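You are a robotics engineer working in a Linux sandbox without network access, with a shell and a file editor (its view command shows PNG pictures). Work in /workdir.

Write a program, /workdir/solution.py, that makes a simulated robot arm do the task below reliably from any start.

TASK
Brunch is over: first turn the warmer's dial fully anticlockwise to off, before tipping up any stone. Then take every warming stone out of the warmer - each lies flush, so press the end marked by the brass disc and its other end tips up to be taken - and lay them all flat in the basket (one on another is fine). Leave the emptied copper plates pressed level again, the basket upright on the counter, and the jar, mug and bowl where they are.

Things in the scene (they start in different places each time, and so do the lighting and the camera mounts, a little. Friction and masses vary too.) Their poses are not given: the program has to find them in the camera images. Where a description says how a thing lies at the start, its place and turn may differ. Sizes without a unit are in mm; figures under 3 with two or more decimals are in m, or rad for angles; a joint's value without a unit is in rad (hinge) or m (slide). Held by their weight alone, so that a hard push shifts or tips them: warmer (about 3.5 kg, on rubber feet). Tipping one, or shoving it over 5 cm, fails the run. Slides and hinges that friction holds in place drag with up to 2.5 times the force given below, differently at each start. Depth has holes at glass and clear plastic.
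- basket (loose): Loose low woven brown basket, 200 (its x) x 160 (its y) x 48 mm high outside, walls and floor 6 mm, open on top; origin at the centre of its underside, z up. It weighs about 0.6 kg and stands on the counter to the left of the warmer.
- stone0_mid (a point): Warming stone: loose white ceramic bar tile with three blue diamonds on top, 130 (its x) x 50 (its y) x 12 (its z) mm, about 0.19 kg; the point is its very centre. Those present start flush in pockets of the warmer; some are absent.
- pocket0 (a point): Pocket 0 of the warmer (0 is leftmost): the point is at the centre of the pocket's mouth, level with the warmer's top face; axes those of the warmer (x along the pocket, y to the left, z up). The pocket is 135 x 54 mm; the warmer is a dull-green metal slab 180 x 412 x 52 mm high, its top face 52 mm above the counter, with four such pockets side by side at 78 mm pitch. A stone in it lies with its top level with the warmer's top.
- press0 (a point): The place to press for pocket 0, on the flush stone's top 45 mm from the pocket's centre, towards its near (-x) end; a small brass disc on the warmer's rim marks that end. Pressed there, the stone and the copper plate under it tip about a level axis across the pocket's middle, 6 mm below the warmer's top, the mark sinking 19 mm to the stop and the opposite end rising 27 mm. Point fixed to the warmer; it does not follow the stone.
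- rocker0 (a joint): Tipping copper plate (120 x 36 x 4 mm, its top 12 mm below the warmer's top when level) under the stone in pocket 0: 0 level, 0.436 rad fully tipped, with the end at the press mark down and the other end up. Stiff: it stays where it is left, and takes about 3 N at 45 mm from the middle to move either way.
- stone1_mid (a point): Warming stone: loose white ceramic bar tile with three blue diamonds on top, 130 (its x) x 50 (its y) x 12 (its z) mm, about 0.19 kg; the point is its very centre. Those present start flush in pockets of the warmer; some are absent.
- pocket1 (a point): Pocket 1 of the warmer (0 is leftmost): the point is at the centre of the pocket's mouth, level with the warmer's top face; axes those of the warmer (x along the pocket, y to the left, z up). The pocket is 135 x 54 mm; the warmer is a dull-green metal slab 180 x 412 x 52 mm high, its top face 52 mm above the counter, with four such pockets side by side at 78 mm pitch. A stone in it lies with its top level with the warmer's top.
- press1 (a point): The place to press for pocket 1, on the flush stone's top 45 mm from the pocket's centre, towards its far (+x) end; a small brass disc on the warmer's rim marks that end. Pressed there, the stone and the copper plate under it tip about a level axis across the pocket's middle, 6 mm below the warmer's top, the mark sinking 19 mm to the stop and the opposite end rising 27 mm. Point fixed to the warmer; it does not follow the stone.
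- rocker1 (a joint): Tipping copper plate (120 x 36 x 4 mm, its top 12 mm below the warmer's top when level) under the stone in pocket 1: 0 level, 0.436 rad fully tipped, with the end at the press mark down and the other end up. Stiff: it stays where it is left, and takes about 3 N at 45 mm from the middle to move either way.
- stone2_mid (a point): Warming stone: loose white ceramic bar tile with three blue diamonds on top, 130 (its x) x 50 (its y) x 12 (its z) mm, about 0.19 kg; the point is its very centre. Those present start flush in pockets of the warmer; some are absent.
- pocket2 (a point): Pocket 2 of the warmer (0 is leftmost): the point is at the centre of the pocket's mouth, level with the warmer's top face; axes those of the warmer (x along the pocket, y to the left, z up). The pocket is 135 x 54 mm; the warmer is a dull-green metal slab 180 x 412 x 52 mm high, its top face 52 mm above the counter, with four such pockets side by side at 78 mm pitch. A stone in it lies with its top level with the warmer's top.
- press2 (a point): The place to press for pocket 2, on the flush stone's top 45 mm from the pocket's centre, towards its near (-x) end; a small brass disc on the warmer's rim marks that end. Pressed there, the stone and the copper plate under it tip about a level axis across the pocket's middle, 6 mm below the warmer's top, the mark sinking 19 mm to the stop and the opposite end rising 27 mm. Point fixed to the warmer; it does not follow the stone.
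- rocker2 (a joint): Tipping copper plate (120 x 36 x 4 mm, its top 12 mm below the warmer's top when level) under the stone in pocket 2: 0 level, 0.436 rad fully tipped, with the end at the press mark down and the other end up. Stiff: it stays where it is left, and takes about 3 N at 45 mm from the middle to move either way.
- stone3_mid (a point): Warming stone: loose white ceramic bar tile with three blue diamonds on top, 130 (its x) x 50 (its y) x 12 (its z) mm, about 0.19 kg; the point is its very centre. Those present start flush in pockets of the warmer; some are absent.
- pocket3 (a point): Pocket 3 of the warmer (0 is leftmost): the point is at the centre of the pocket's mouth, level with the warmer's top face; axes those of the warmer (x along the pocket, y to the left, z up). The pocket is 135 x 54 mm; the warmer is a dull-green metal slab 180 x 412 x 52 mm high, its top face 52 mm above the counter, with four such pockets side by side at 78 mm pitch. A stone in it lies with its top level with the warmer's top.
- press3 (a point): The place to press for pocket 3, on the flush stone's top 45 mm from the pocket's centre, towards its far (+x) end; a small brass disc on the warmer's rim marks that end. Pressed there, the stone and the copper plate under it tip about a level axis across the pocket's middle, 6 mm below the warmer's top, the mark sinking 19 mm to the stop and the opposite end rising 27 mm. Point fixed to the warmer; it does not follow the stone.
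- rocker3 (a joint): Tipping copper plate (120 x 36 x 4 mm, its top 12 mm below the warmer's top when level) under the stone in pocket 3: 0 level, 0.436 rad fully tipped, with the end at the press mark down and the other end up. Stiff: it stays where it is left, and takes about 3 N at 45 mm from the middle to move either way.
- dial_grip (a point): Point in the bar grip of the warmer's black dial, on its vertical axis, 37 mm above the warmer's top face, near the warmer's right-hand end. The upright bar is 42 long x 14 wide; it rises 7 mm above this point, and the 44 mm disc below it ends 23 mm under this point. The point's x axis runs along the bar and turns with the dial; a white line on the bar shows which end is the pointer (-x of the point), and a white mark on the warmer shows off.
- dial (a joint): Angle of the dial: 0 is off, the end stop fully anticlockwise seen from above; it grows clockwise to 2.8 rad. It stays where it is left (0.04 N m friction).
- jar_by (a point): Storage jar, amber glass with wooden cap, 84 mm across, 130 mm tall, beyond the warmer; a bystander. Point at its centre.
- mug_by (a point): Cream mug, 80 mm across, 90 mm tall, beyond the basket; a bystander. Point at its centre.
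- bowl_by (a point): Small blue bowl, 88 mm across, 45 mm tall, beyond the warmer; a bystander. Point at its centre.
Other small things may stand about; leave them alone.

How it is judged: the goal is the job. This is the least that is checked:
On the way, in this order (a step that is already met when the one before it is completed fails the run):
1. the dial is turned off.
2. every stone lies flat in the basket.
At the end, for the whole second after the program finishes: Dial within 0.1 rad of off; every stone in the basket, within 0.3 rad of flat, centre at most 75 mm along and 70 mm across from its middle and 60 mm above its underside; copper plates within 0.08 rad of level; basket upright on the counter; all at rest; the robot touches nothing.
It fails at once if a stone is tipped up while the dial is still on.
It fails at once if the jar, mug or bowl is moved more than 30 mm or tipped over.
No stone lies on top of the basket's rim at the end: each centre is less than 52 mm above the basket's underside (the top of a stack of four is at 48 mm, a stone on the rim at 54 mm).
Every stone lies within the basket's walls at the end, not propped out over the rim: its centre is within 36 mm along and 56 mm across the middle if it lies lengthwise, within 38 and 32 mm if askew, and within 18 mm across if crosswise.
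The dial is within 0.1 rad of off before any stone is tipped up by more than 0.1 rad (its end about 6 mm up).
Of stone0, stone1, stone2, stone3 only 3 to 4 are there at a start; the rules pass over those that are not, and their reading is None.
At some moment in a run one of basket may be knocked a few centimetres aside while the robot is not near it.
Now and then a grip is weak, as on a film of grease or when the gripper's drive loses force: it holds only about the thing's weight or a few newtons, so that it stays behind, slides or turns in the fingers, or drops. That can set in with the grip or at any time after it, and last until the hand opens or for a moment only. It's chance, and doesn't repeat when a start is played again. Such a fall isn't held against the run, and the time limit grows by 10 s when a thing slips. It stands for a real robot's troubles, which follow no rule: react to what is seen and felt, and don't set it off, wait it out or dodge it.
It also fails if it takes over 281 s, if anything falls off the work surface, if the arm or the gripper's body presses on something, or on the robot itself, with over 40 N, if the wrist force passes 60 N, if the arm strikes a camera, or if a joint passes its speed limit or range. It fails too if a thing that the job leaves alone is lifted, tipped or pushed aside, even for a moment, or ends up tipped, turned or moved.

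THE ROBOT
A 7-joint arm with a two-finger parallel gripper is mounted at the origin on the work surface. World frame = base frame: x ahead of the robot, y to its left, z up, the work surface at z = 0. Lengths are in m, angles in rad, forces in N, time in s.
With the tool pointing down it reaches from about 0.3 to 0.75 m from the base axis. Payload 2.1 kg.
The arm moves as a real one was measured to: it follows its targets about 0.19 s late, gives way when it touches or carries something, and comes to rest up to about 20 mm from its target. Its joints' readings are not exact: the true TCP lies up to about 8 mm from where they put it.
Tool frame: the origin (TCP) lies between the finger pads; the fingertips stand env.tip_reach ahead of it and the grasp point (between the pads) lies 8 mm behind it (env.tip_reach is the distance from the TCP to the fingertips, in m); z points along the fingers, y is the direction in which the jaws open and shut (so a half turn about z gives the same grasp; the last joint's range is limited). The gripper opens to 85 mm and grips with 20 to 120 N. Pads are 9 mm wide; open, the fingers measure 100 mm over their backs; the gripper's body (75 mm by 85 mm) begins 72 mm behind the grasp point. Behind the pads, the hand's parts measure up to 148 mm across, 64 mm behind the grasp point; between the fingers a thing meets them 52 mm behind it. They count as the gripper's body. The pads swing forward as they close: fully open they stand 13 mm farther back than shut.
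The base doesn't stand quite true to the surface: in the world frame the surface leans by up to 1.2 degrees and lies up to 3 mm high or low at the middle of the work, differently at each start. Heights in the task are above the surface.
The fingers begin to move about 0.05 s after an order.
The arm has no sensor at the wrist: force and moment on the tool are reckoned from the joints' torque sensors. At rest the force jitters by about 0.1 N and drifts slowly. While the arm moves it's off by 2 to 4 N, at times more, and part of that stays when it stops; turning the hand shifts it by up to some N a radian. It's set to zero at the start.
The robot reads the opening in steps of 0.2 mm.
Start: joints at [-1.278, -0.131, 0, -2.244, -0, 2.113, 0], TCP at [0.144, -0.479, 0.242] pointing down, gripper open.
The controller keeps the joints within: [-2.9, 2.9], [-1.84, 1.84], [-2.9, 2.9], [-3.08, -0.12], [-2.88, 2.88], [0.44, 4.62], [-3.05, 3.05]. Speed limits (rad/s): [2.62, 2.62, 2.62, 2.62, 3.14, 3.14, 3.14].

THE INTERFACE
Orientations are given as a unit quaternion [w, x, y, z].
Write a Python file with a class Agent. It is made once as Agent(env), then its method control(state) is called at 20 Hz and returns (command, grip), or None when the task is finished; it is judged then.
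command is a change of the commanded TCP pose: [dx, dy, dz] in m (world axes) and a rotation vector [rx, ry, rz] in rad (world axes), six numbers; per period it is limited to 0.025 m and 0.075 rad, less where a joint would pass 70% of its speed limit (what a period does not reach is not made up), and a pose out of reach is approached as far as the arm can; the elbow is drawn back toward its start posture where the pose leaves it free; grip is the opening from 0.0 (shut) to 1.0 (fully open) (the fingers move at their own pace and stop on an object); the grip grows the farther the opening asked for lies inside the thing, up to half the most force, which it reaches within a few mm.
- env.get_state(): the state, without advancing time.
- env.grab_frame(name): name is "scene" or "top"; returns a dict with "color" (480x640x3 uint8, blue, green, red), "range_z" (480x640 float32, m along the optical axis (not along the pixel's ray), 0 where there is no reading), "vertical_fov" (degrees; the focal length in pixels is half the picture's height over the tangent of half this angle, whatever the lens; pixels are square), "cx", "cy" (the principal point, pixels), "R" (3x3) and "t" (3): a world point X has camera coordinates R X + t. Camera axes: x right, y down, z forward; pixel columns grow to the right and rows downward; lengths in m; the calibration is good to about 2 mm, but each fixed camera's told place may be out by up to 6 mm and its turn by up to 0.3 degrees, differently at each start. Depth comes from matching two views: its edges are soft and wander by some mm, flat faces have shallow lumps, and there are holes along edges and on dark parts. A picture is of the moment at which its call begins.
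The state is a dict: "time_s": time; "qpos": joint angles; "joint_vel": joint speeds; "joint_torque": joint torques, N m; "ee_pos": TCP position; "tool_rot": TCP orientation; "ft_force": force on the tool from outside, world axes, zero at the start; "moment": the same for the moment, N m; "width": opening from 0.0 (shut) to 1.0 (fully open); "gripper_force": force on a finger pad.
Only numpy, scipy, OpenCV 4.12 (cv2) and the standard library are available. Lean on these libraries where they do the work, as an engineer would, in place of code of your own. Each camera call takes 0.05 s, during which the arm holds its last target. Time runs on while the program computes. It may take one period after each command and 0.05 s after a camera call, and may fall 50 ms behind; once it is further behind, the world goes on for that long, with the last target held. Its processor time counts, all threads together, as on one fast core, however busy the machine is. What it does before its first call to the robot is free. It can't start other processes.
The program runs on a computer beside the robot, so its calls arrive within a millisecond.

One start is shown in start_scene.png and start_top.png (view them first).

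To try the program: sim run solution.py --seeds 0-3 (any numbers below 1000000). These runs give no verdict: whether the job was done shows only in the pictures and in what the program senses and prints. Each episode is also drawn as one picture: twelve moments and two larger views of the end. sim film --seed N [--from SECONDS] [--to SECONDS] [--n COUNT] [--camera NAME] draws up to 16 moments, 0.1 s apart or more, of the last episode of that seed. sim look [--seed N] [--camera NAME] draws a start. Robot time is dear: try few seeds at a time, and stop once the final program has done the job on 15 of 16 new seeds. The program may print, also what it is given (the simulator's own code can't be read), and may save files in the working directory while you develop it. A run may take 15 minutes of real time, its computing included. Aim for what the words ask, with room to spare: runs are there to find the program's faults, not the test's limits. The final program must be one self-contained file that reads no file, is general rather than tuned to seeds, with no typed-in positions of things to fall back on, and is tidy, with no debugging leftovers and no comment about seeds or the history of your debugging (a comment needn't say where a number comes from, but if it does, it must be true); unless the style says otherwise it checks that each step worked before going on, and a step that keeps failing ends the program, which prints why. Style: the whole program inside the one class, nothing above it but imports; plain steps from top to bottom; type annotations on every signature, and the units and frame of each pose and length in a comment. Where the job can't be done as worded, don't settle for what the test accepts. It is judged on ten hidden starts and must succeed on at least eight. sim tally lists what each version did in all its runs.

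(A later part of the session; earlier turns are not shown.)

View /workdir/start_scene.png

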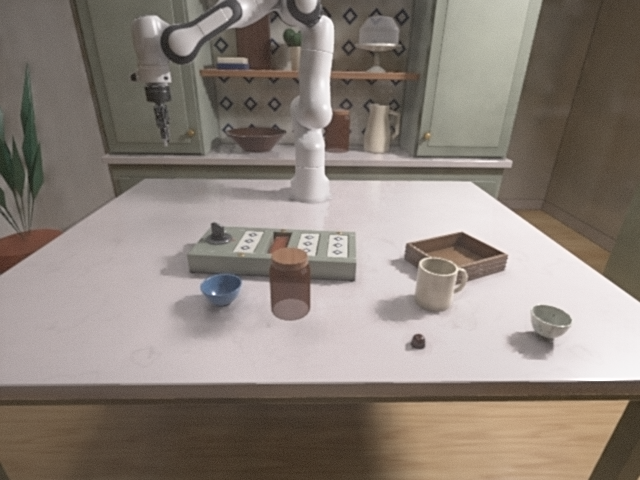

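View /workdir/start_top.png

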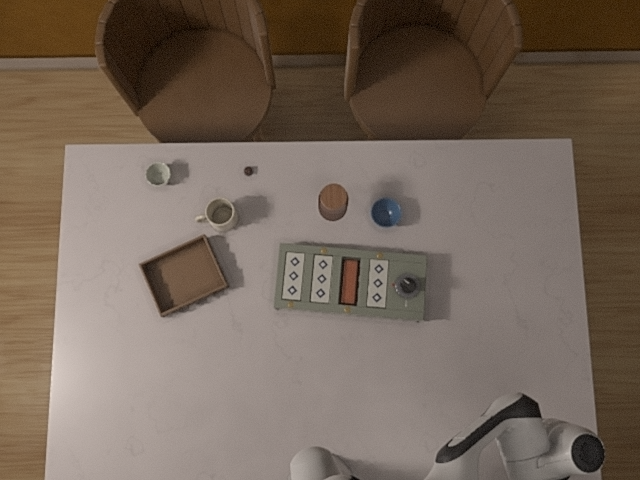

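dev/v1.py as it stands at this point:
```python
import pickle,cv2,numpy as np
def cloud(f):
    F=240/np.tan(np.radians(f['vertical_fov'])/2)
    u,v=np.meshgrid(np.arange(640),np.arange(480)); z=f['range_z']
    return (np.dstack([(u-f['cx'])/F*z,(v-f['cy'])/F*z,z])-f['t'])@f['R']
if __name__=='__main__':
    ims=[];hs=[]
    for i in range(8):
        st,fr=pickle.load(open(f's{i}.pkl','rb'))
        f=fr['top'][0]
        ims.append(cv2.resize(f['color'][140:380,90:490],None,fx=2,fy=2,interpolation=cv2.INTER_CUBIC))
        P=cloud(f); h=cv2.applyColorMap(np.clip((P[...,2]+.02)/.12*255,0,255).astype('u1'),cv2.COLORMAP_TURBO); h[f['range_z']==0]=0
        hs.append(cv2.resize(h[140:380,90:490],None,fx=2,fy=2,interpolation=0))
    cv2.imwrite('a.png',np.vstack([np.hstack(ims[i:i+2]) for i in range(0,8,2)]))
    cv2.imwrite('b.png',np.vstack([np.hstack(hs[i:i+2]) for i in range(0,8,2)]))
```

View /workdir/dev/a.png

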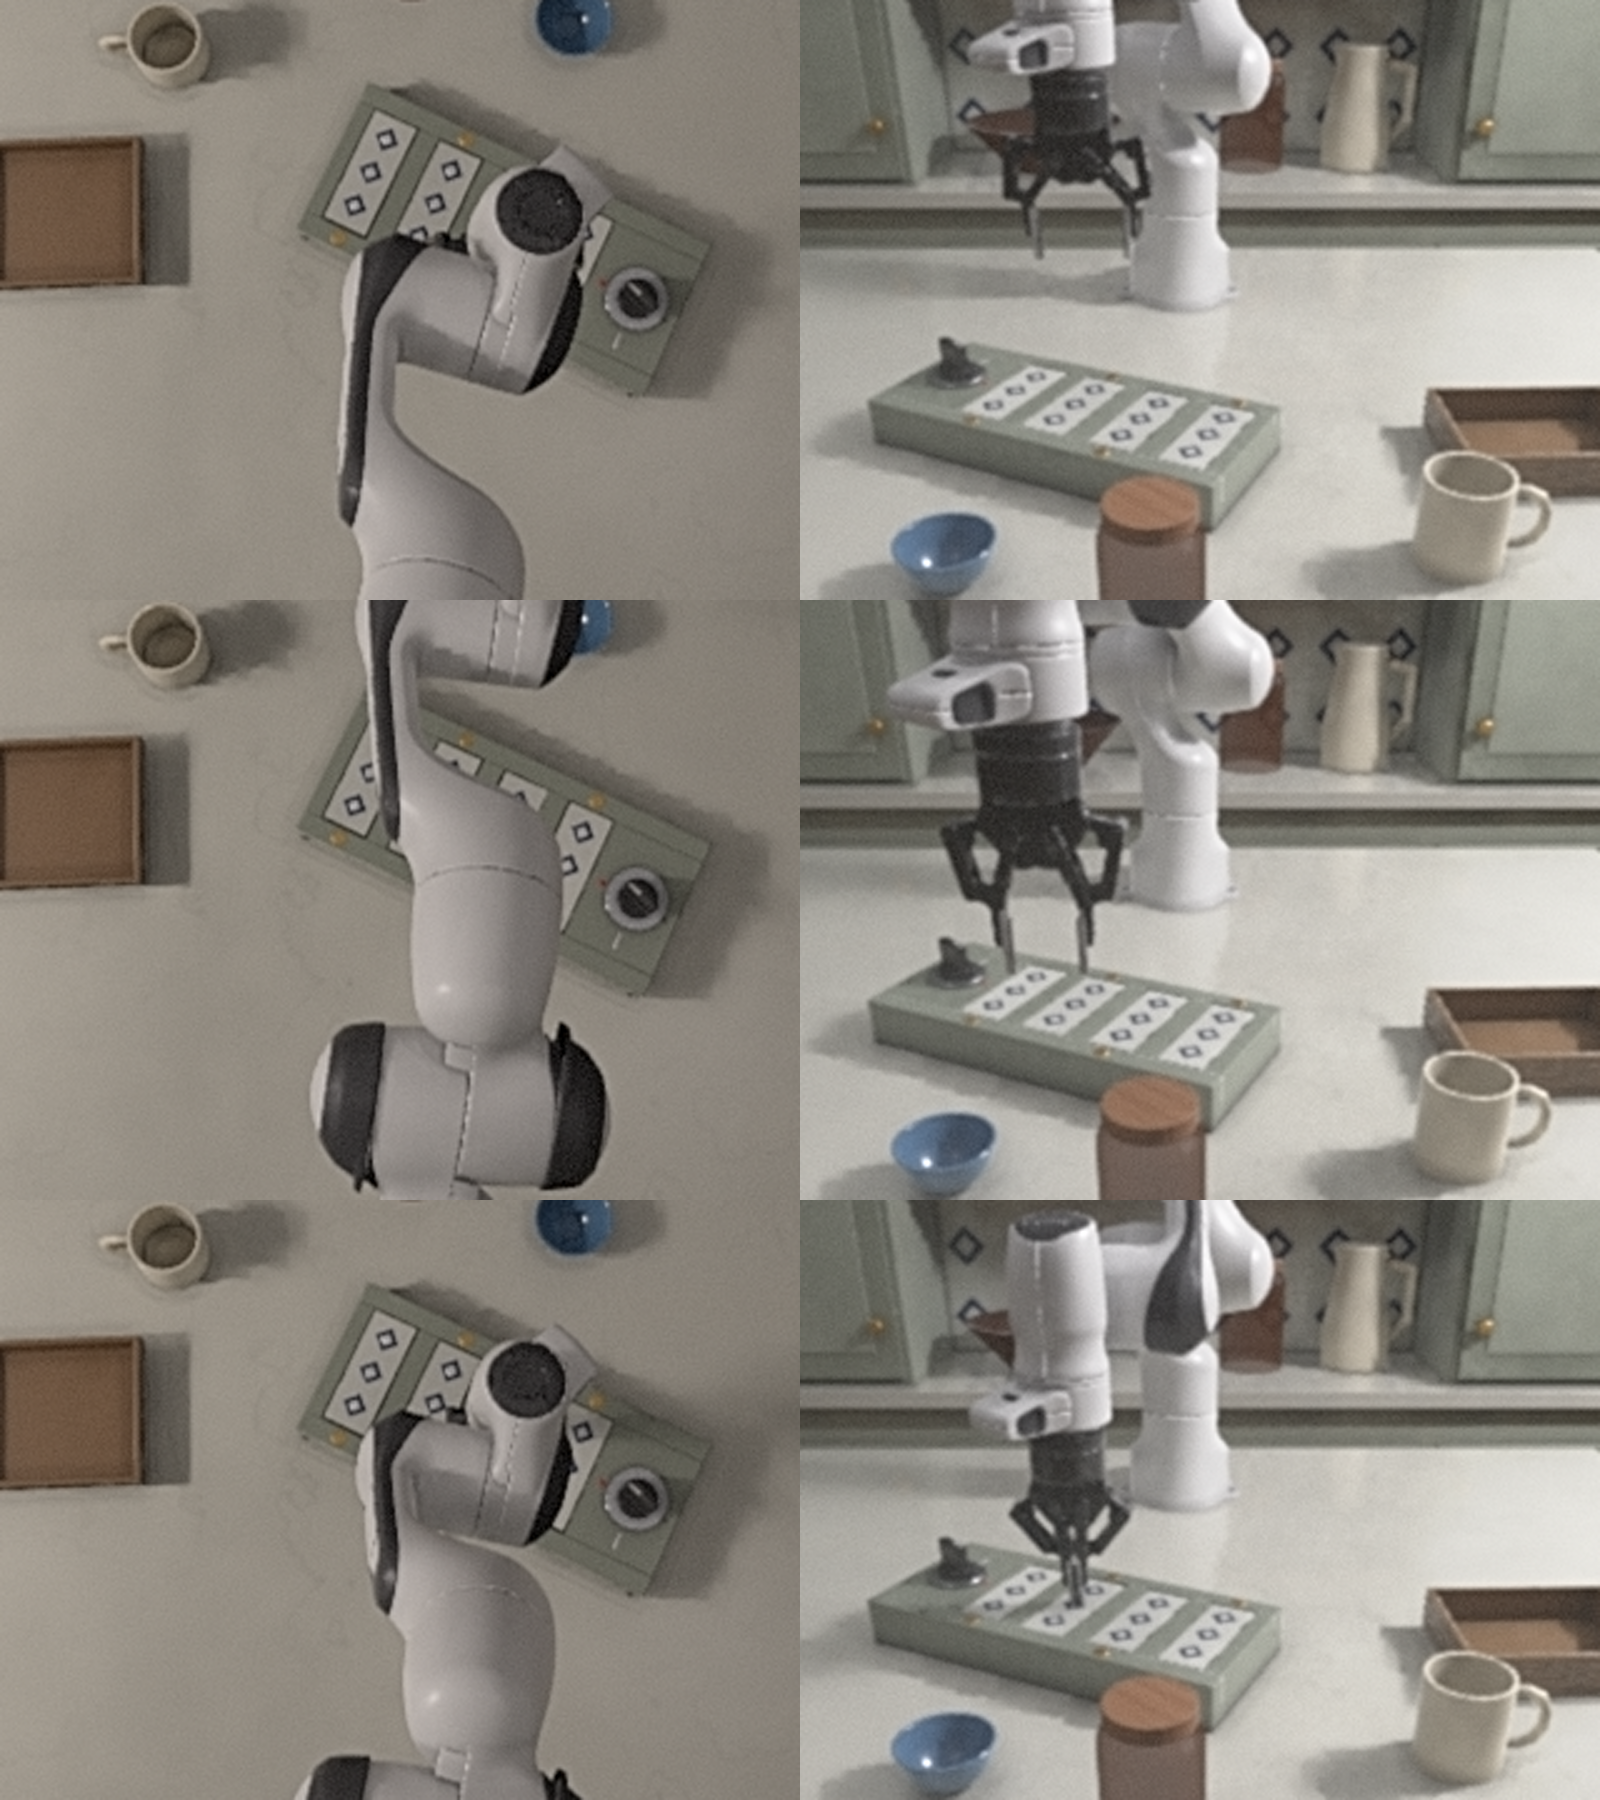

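```bash
cd /workdir/dev; cat > v3.py <<'E'
import pickle,cv2,numpy as np
from v1 import cloud
def proj(f,X):
    F=240/np.tan(np.radians(f['vertical_fov'])/2)
    c=X@f['R'].T+f['t']; return c[...,:2]/c[...,2:]*F+[f['cx'],f['cy']]
acc=[];feat=[];dials=[]
D=np.array([[-.079,.161],[.079,.083],[-.079,.005],[.079,-.073]])
for i in range(8):
    st,fr=pickle.load(open(f's{i}.pkl','rb'))
    f=dict(fr['top'][0]); f['color']=np.mean([g['color'] for g in fr['top']],0).astype('f4')
    P=cloud(f); ok=(f['range_z']>0)&(P[...,0]>.2)&(P[...,0]<.9)&(abs(P[...,1])<.6)
    m=ok&(abs(P[...,2])<.03)
    for _ in range(4):
        A=np.c_[P[m][:,:2]-[.55,0],np.ones(m.sum())]; c=np.linalg.lstsq(A,P[m][:,2],rcond=None)[0]
        H=P[...,2]-((P[...,:2]-[.55,0])@c[:2]+c[2]); m=ok&(abs(H)<.012)
    col=(f['color']/np.median(f['color'][m],0)).astype('f4')
    L=np.log(cv2.GaussianBlur(col,(0,0),.7)+.03); red=L[...,2]-L[...,0]; gr=L[...,1]-(L[...,0]+L[...,2])/2
    feat.append(np.hstack([np.clip(a,0,1)[150:400,90:520]*255 for a in(col.mean(2)/1.5,.3+red,.5+gr*3)]))
    k=cv2.morphologyEx((ok&(abs(H-.052)<.02)).astype('u1'),cv2.MORPH_OPEN,np.ones((5,5)))
    N,Lb,S,_=cv2.connectedComponentsWithStats(k); j=1+S[1:,4].argmax()
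    (cx,cy),(w,h),a=cv2.minAreaRect(P[Lb==j][:,:2].astype('f4'))
    if w>h:a+=90
    a=np.radians((a+90)%180-90)
    X,Y=np.meshgrid(np.arange(.11,-.11,-.0005),np.arange(.23,-.23,-.0005),indexing='ij')
    def rect(im,h=.052):
        x=cx+X*np.cos(a)-Y*np.sin(a); y=cy+X*np.sin(a)+Y*np.cos(a)
        return cv2.remap(im,proj(f,np.dstack([x,y,h+(x-.55)*c[0]+y*c[1]+c[2]])).astype('f4'),None,cv2.INTER_CUBIC)
    for it in range(3):
        r=rect((col[...,2]-col[...,0])); Q=[]
        for d in D:
            w=np.clip(r-.2,0,None)*(np.hypot(X-d[0],Y-d[1])<.013); Q.append([(w*X).sum()/w.sum(),(w*Y).sum()/w.sum()])
        Q=np.array(Q); q=Q-Q.mean(0); d=D-D.mean(0); da=np.arctan2((d[:,0]*q[:,1]-d[:,1]*q[:,0]).sum(),(d*q).sum())
        t=Q.mean(0)-np.array([[np.cos(da),-np.sin(da)],[np.sin(da),np.cos(da)]])@D.mean(0)
        cx+=t[0]*np.cos(a)-t[1]*np.sin(a); cy+=t[0]*np.sin(a)+t[1]*np.cos(a); a+=da
    print(((Q-D)*1e3).round(1).ravel(), np.median(rect(H.astype('f4'))[100:340,100:600]))
    acc.append(rect(col)); dials.append(cv2.resize(rect(col,.096)[140:300,692:852],None,fx=1.44,fy=1.44)[:230,:230]*300)
M=np.mean(acc,0); g=M.mean(2)
cv2.imwrite('a.png',np.clip(np.vstack([M*200,np.hstack(dials[:4]),np.hstack(dials[4:])]),0,255).astype('u1'))
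cv2.imwrite('b.png',np.vstack(feat[:6]).astype('u1'))
from scipy.signal import find_peaks
p=np.gradient(g[130:160].mean(0)*0+np.r_[g[160:200]].mean(0)); print('y',(Y[0][find_peaks(abs(p),.008)[0]]*1e3).round(1))
p=np.gradient(g[:,98:115].mean(1)); print('x',(X[:,0][find_peaks(abs(p),.008)[0]]*1e3).round(1))
p=np.gradient(g[:,768:776].mean(1)); print('dial x',(X[:,0][find_peaks(abs(p),.006)[0]]*1e3).round(1))
print('offmark y',Y[0,740+g[345:365,740:800].mean(0).argmax()])
E
python3 v3.py
```

View /workdir/dev/a.png

View /workdir/dev/b.png

```text
[ 0.2  0.3 -0.4  0.2  0.4 -0.3 -0.2 -0.2] 0.05002041
[ 0.1  0.1 -0.3  0.2  0.4 -0.2 -0.3 -0.1] 0.051506065
[ 0.1  0.2 -0.2  0.2  0.2 -0.3 -0.  -0.2] 0.049566627
[ 0.3  0.3 -0.3  0.3  0.3 -0.6 -0.3 -0. ] 0.047140665
[ 0.1  0.  -0.5 -0.2  0.5  0.1 -0.1  0.1] 0.05229404
[ 0.2 -0.  -0.7 -0.   0.8  0.  -0.3  0.1] 0.04722801
[ 0.2  0.3 -0.7  0.4  0.6 -0.3 -0.2 -0.4] 0.050823864
[ 0.3  0.2 -0.5  0.4  0.7 -0.4 -0.5 -0.1] 0.04958233
y [ 207.   190.   186.   163.5  158.5  137.   133.   112.   108.    85.5
   80.    63.    59.    55.    34.    30.    23.5    7.5    2.5  -12.5
  -18.5  -22.   -44.   -48.   -70.5  -75.5  -97.  -101.5 -157.  -173.5
 -201.  -205. ]
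x [  69.    64.5   43.    37.5    3.    -3.   -37.5  -42.5  -59.5  -64.5
  -69.  -100.5]
dial x [  92.    70.5   65.    39.    34.    24.5   15.5    8.   -19.5  -30.5
  -38.   -57.   -64.5  -70.   -93.5  -99.5 -109. ]
offmark y -0.14000000000000032
```

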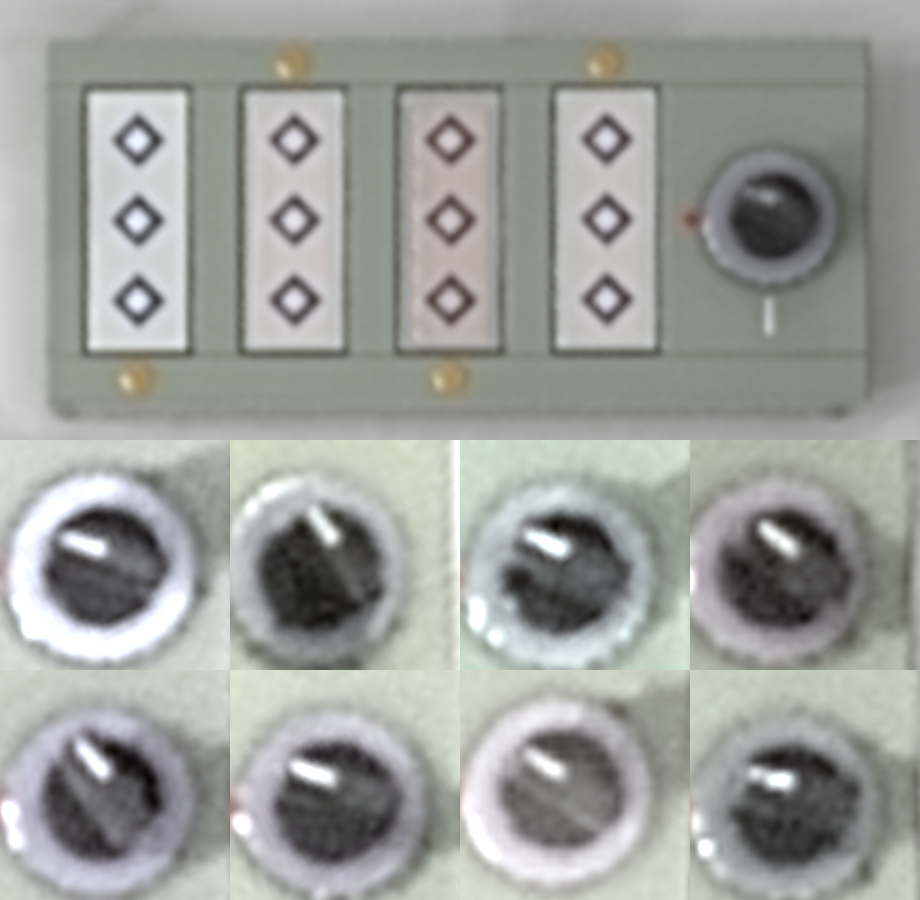

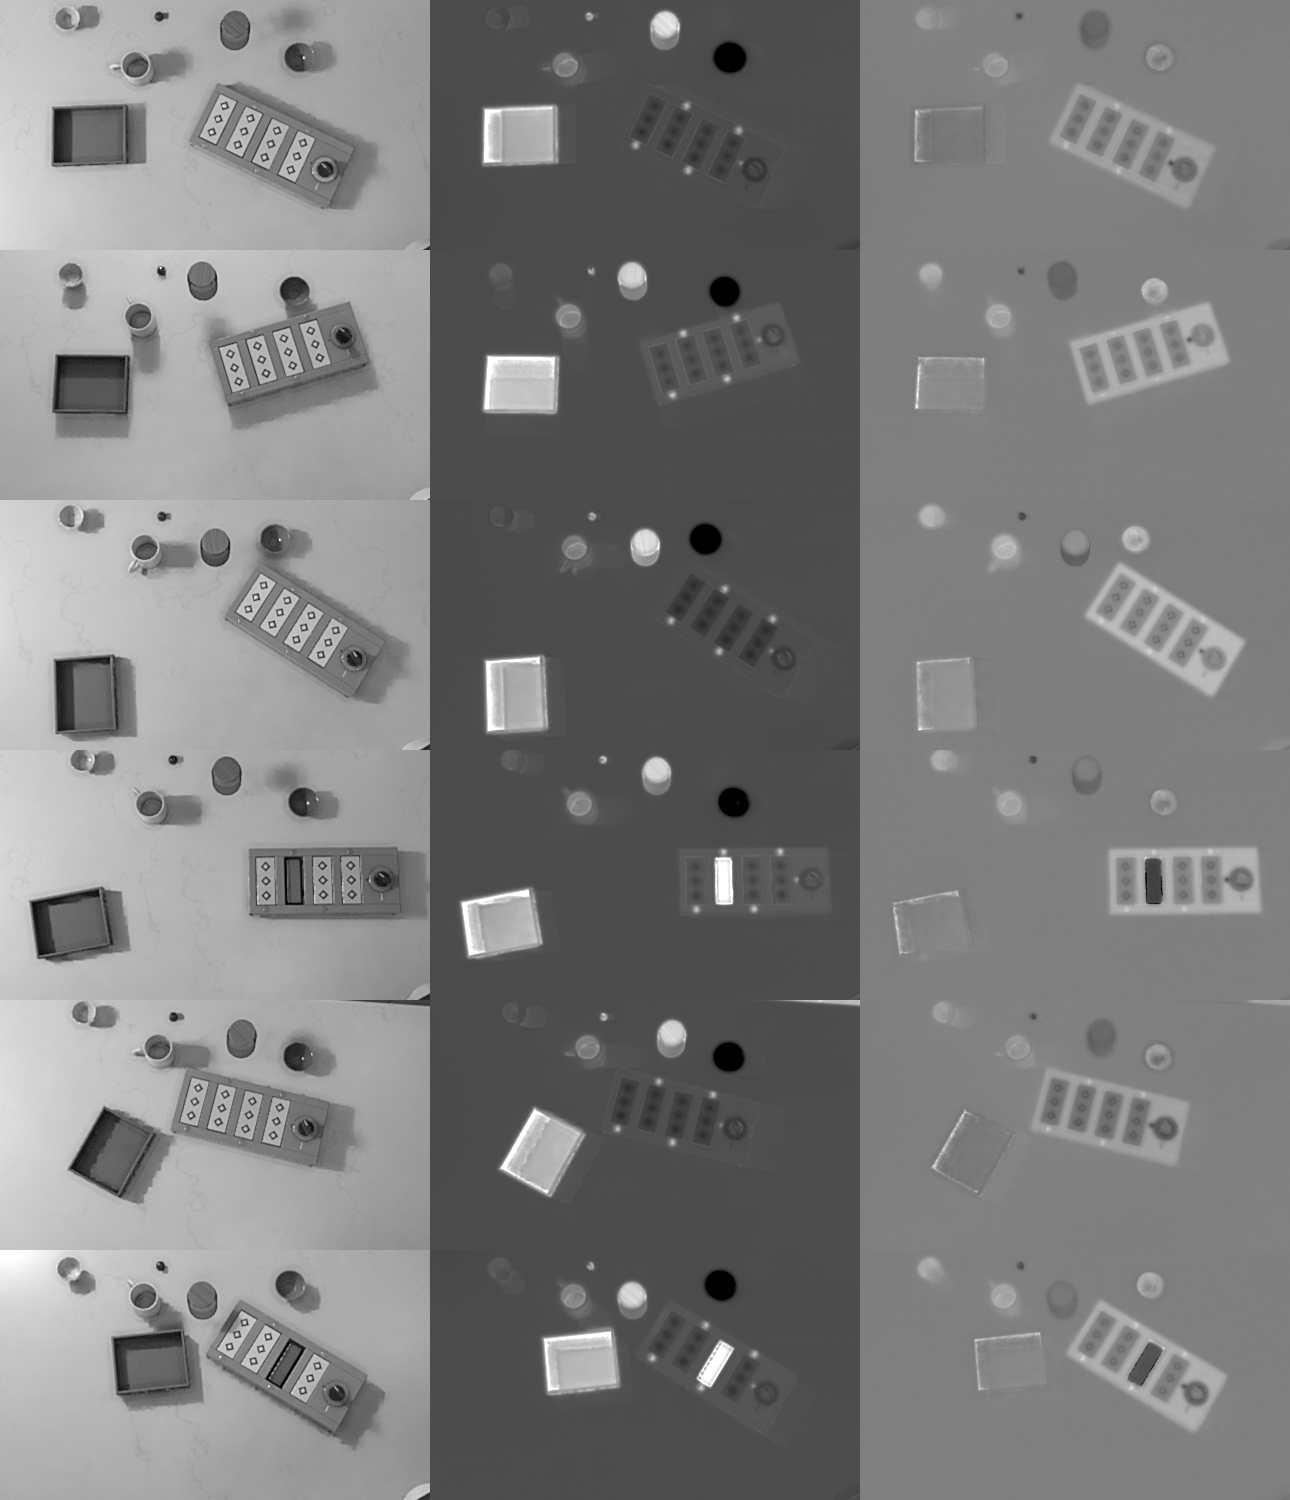

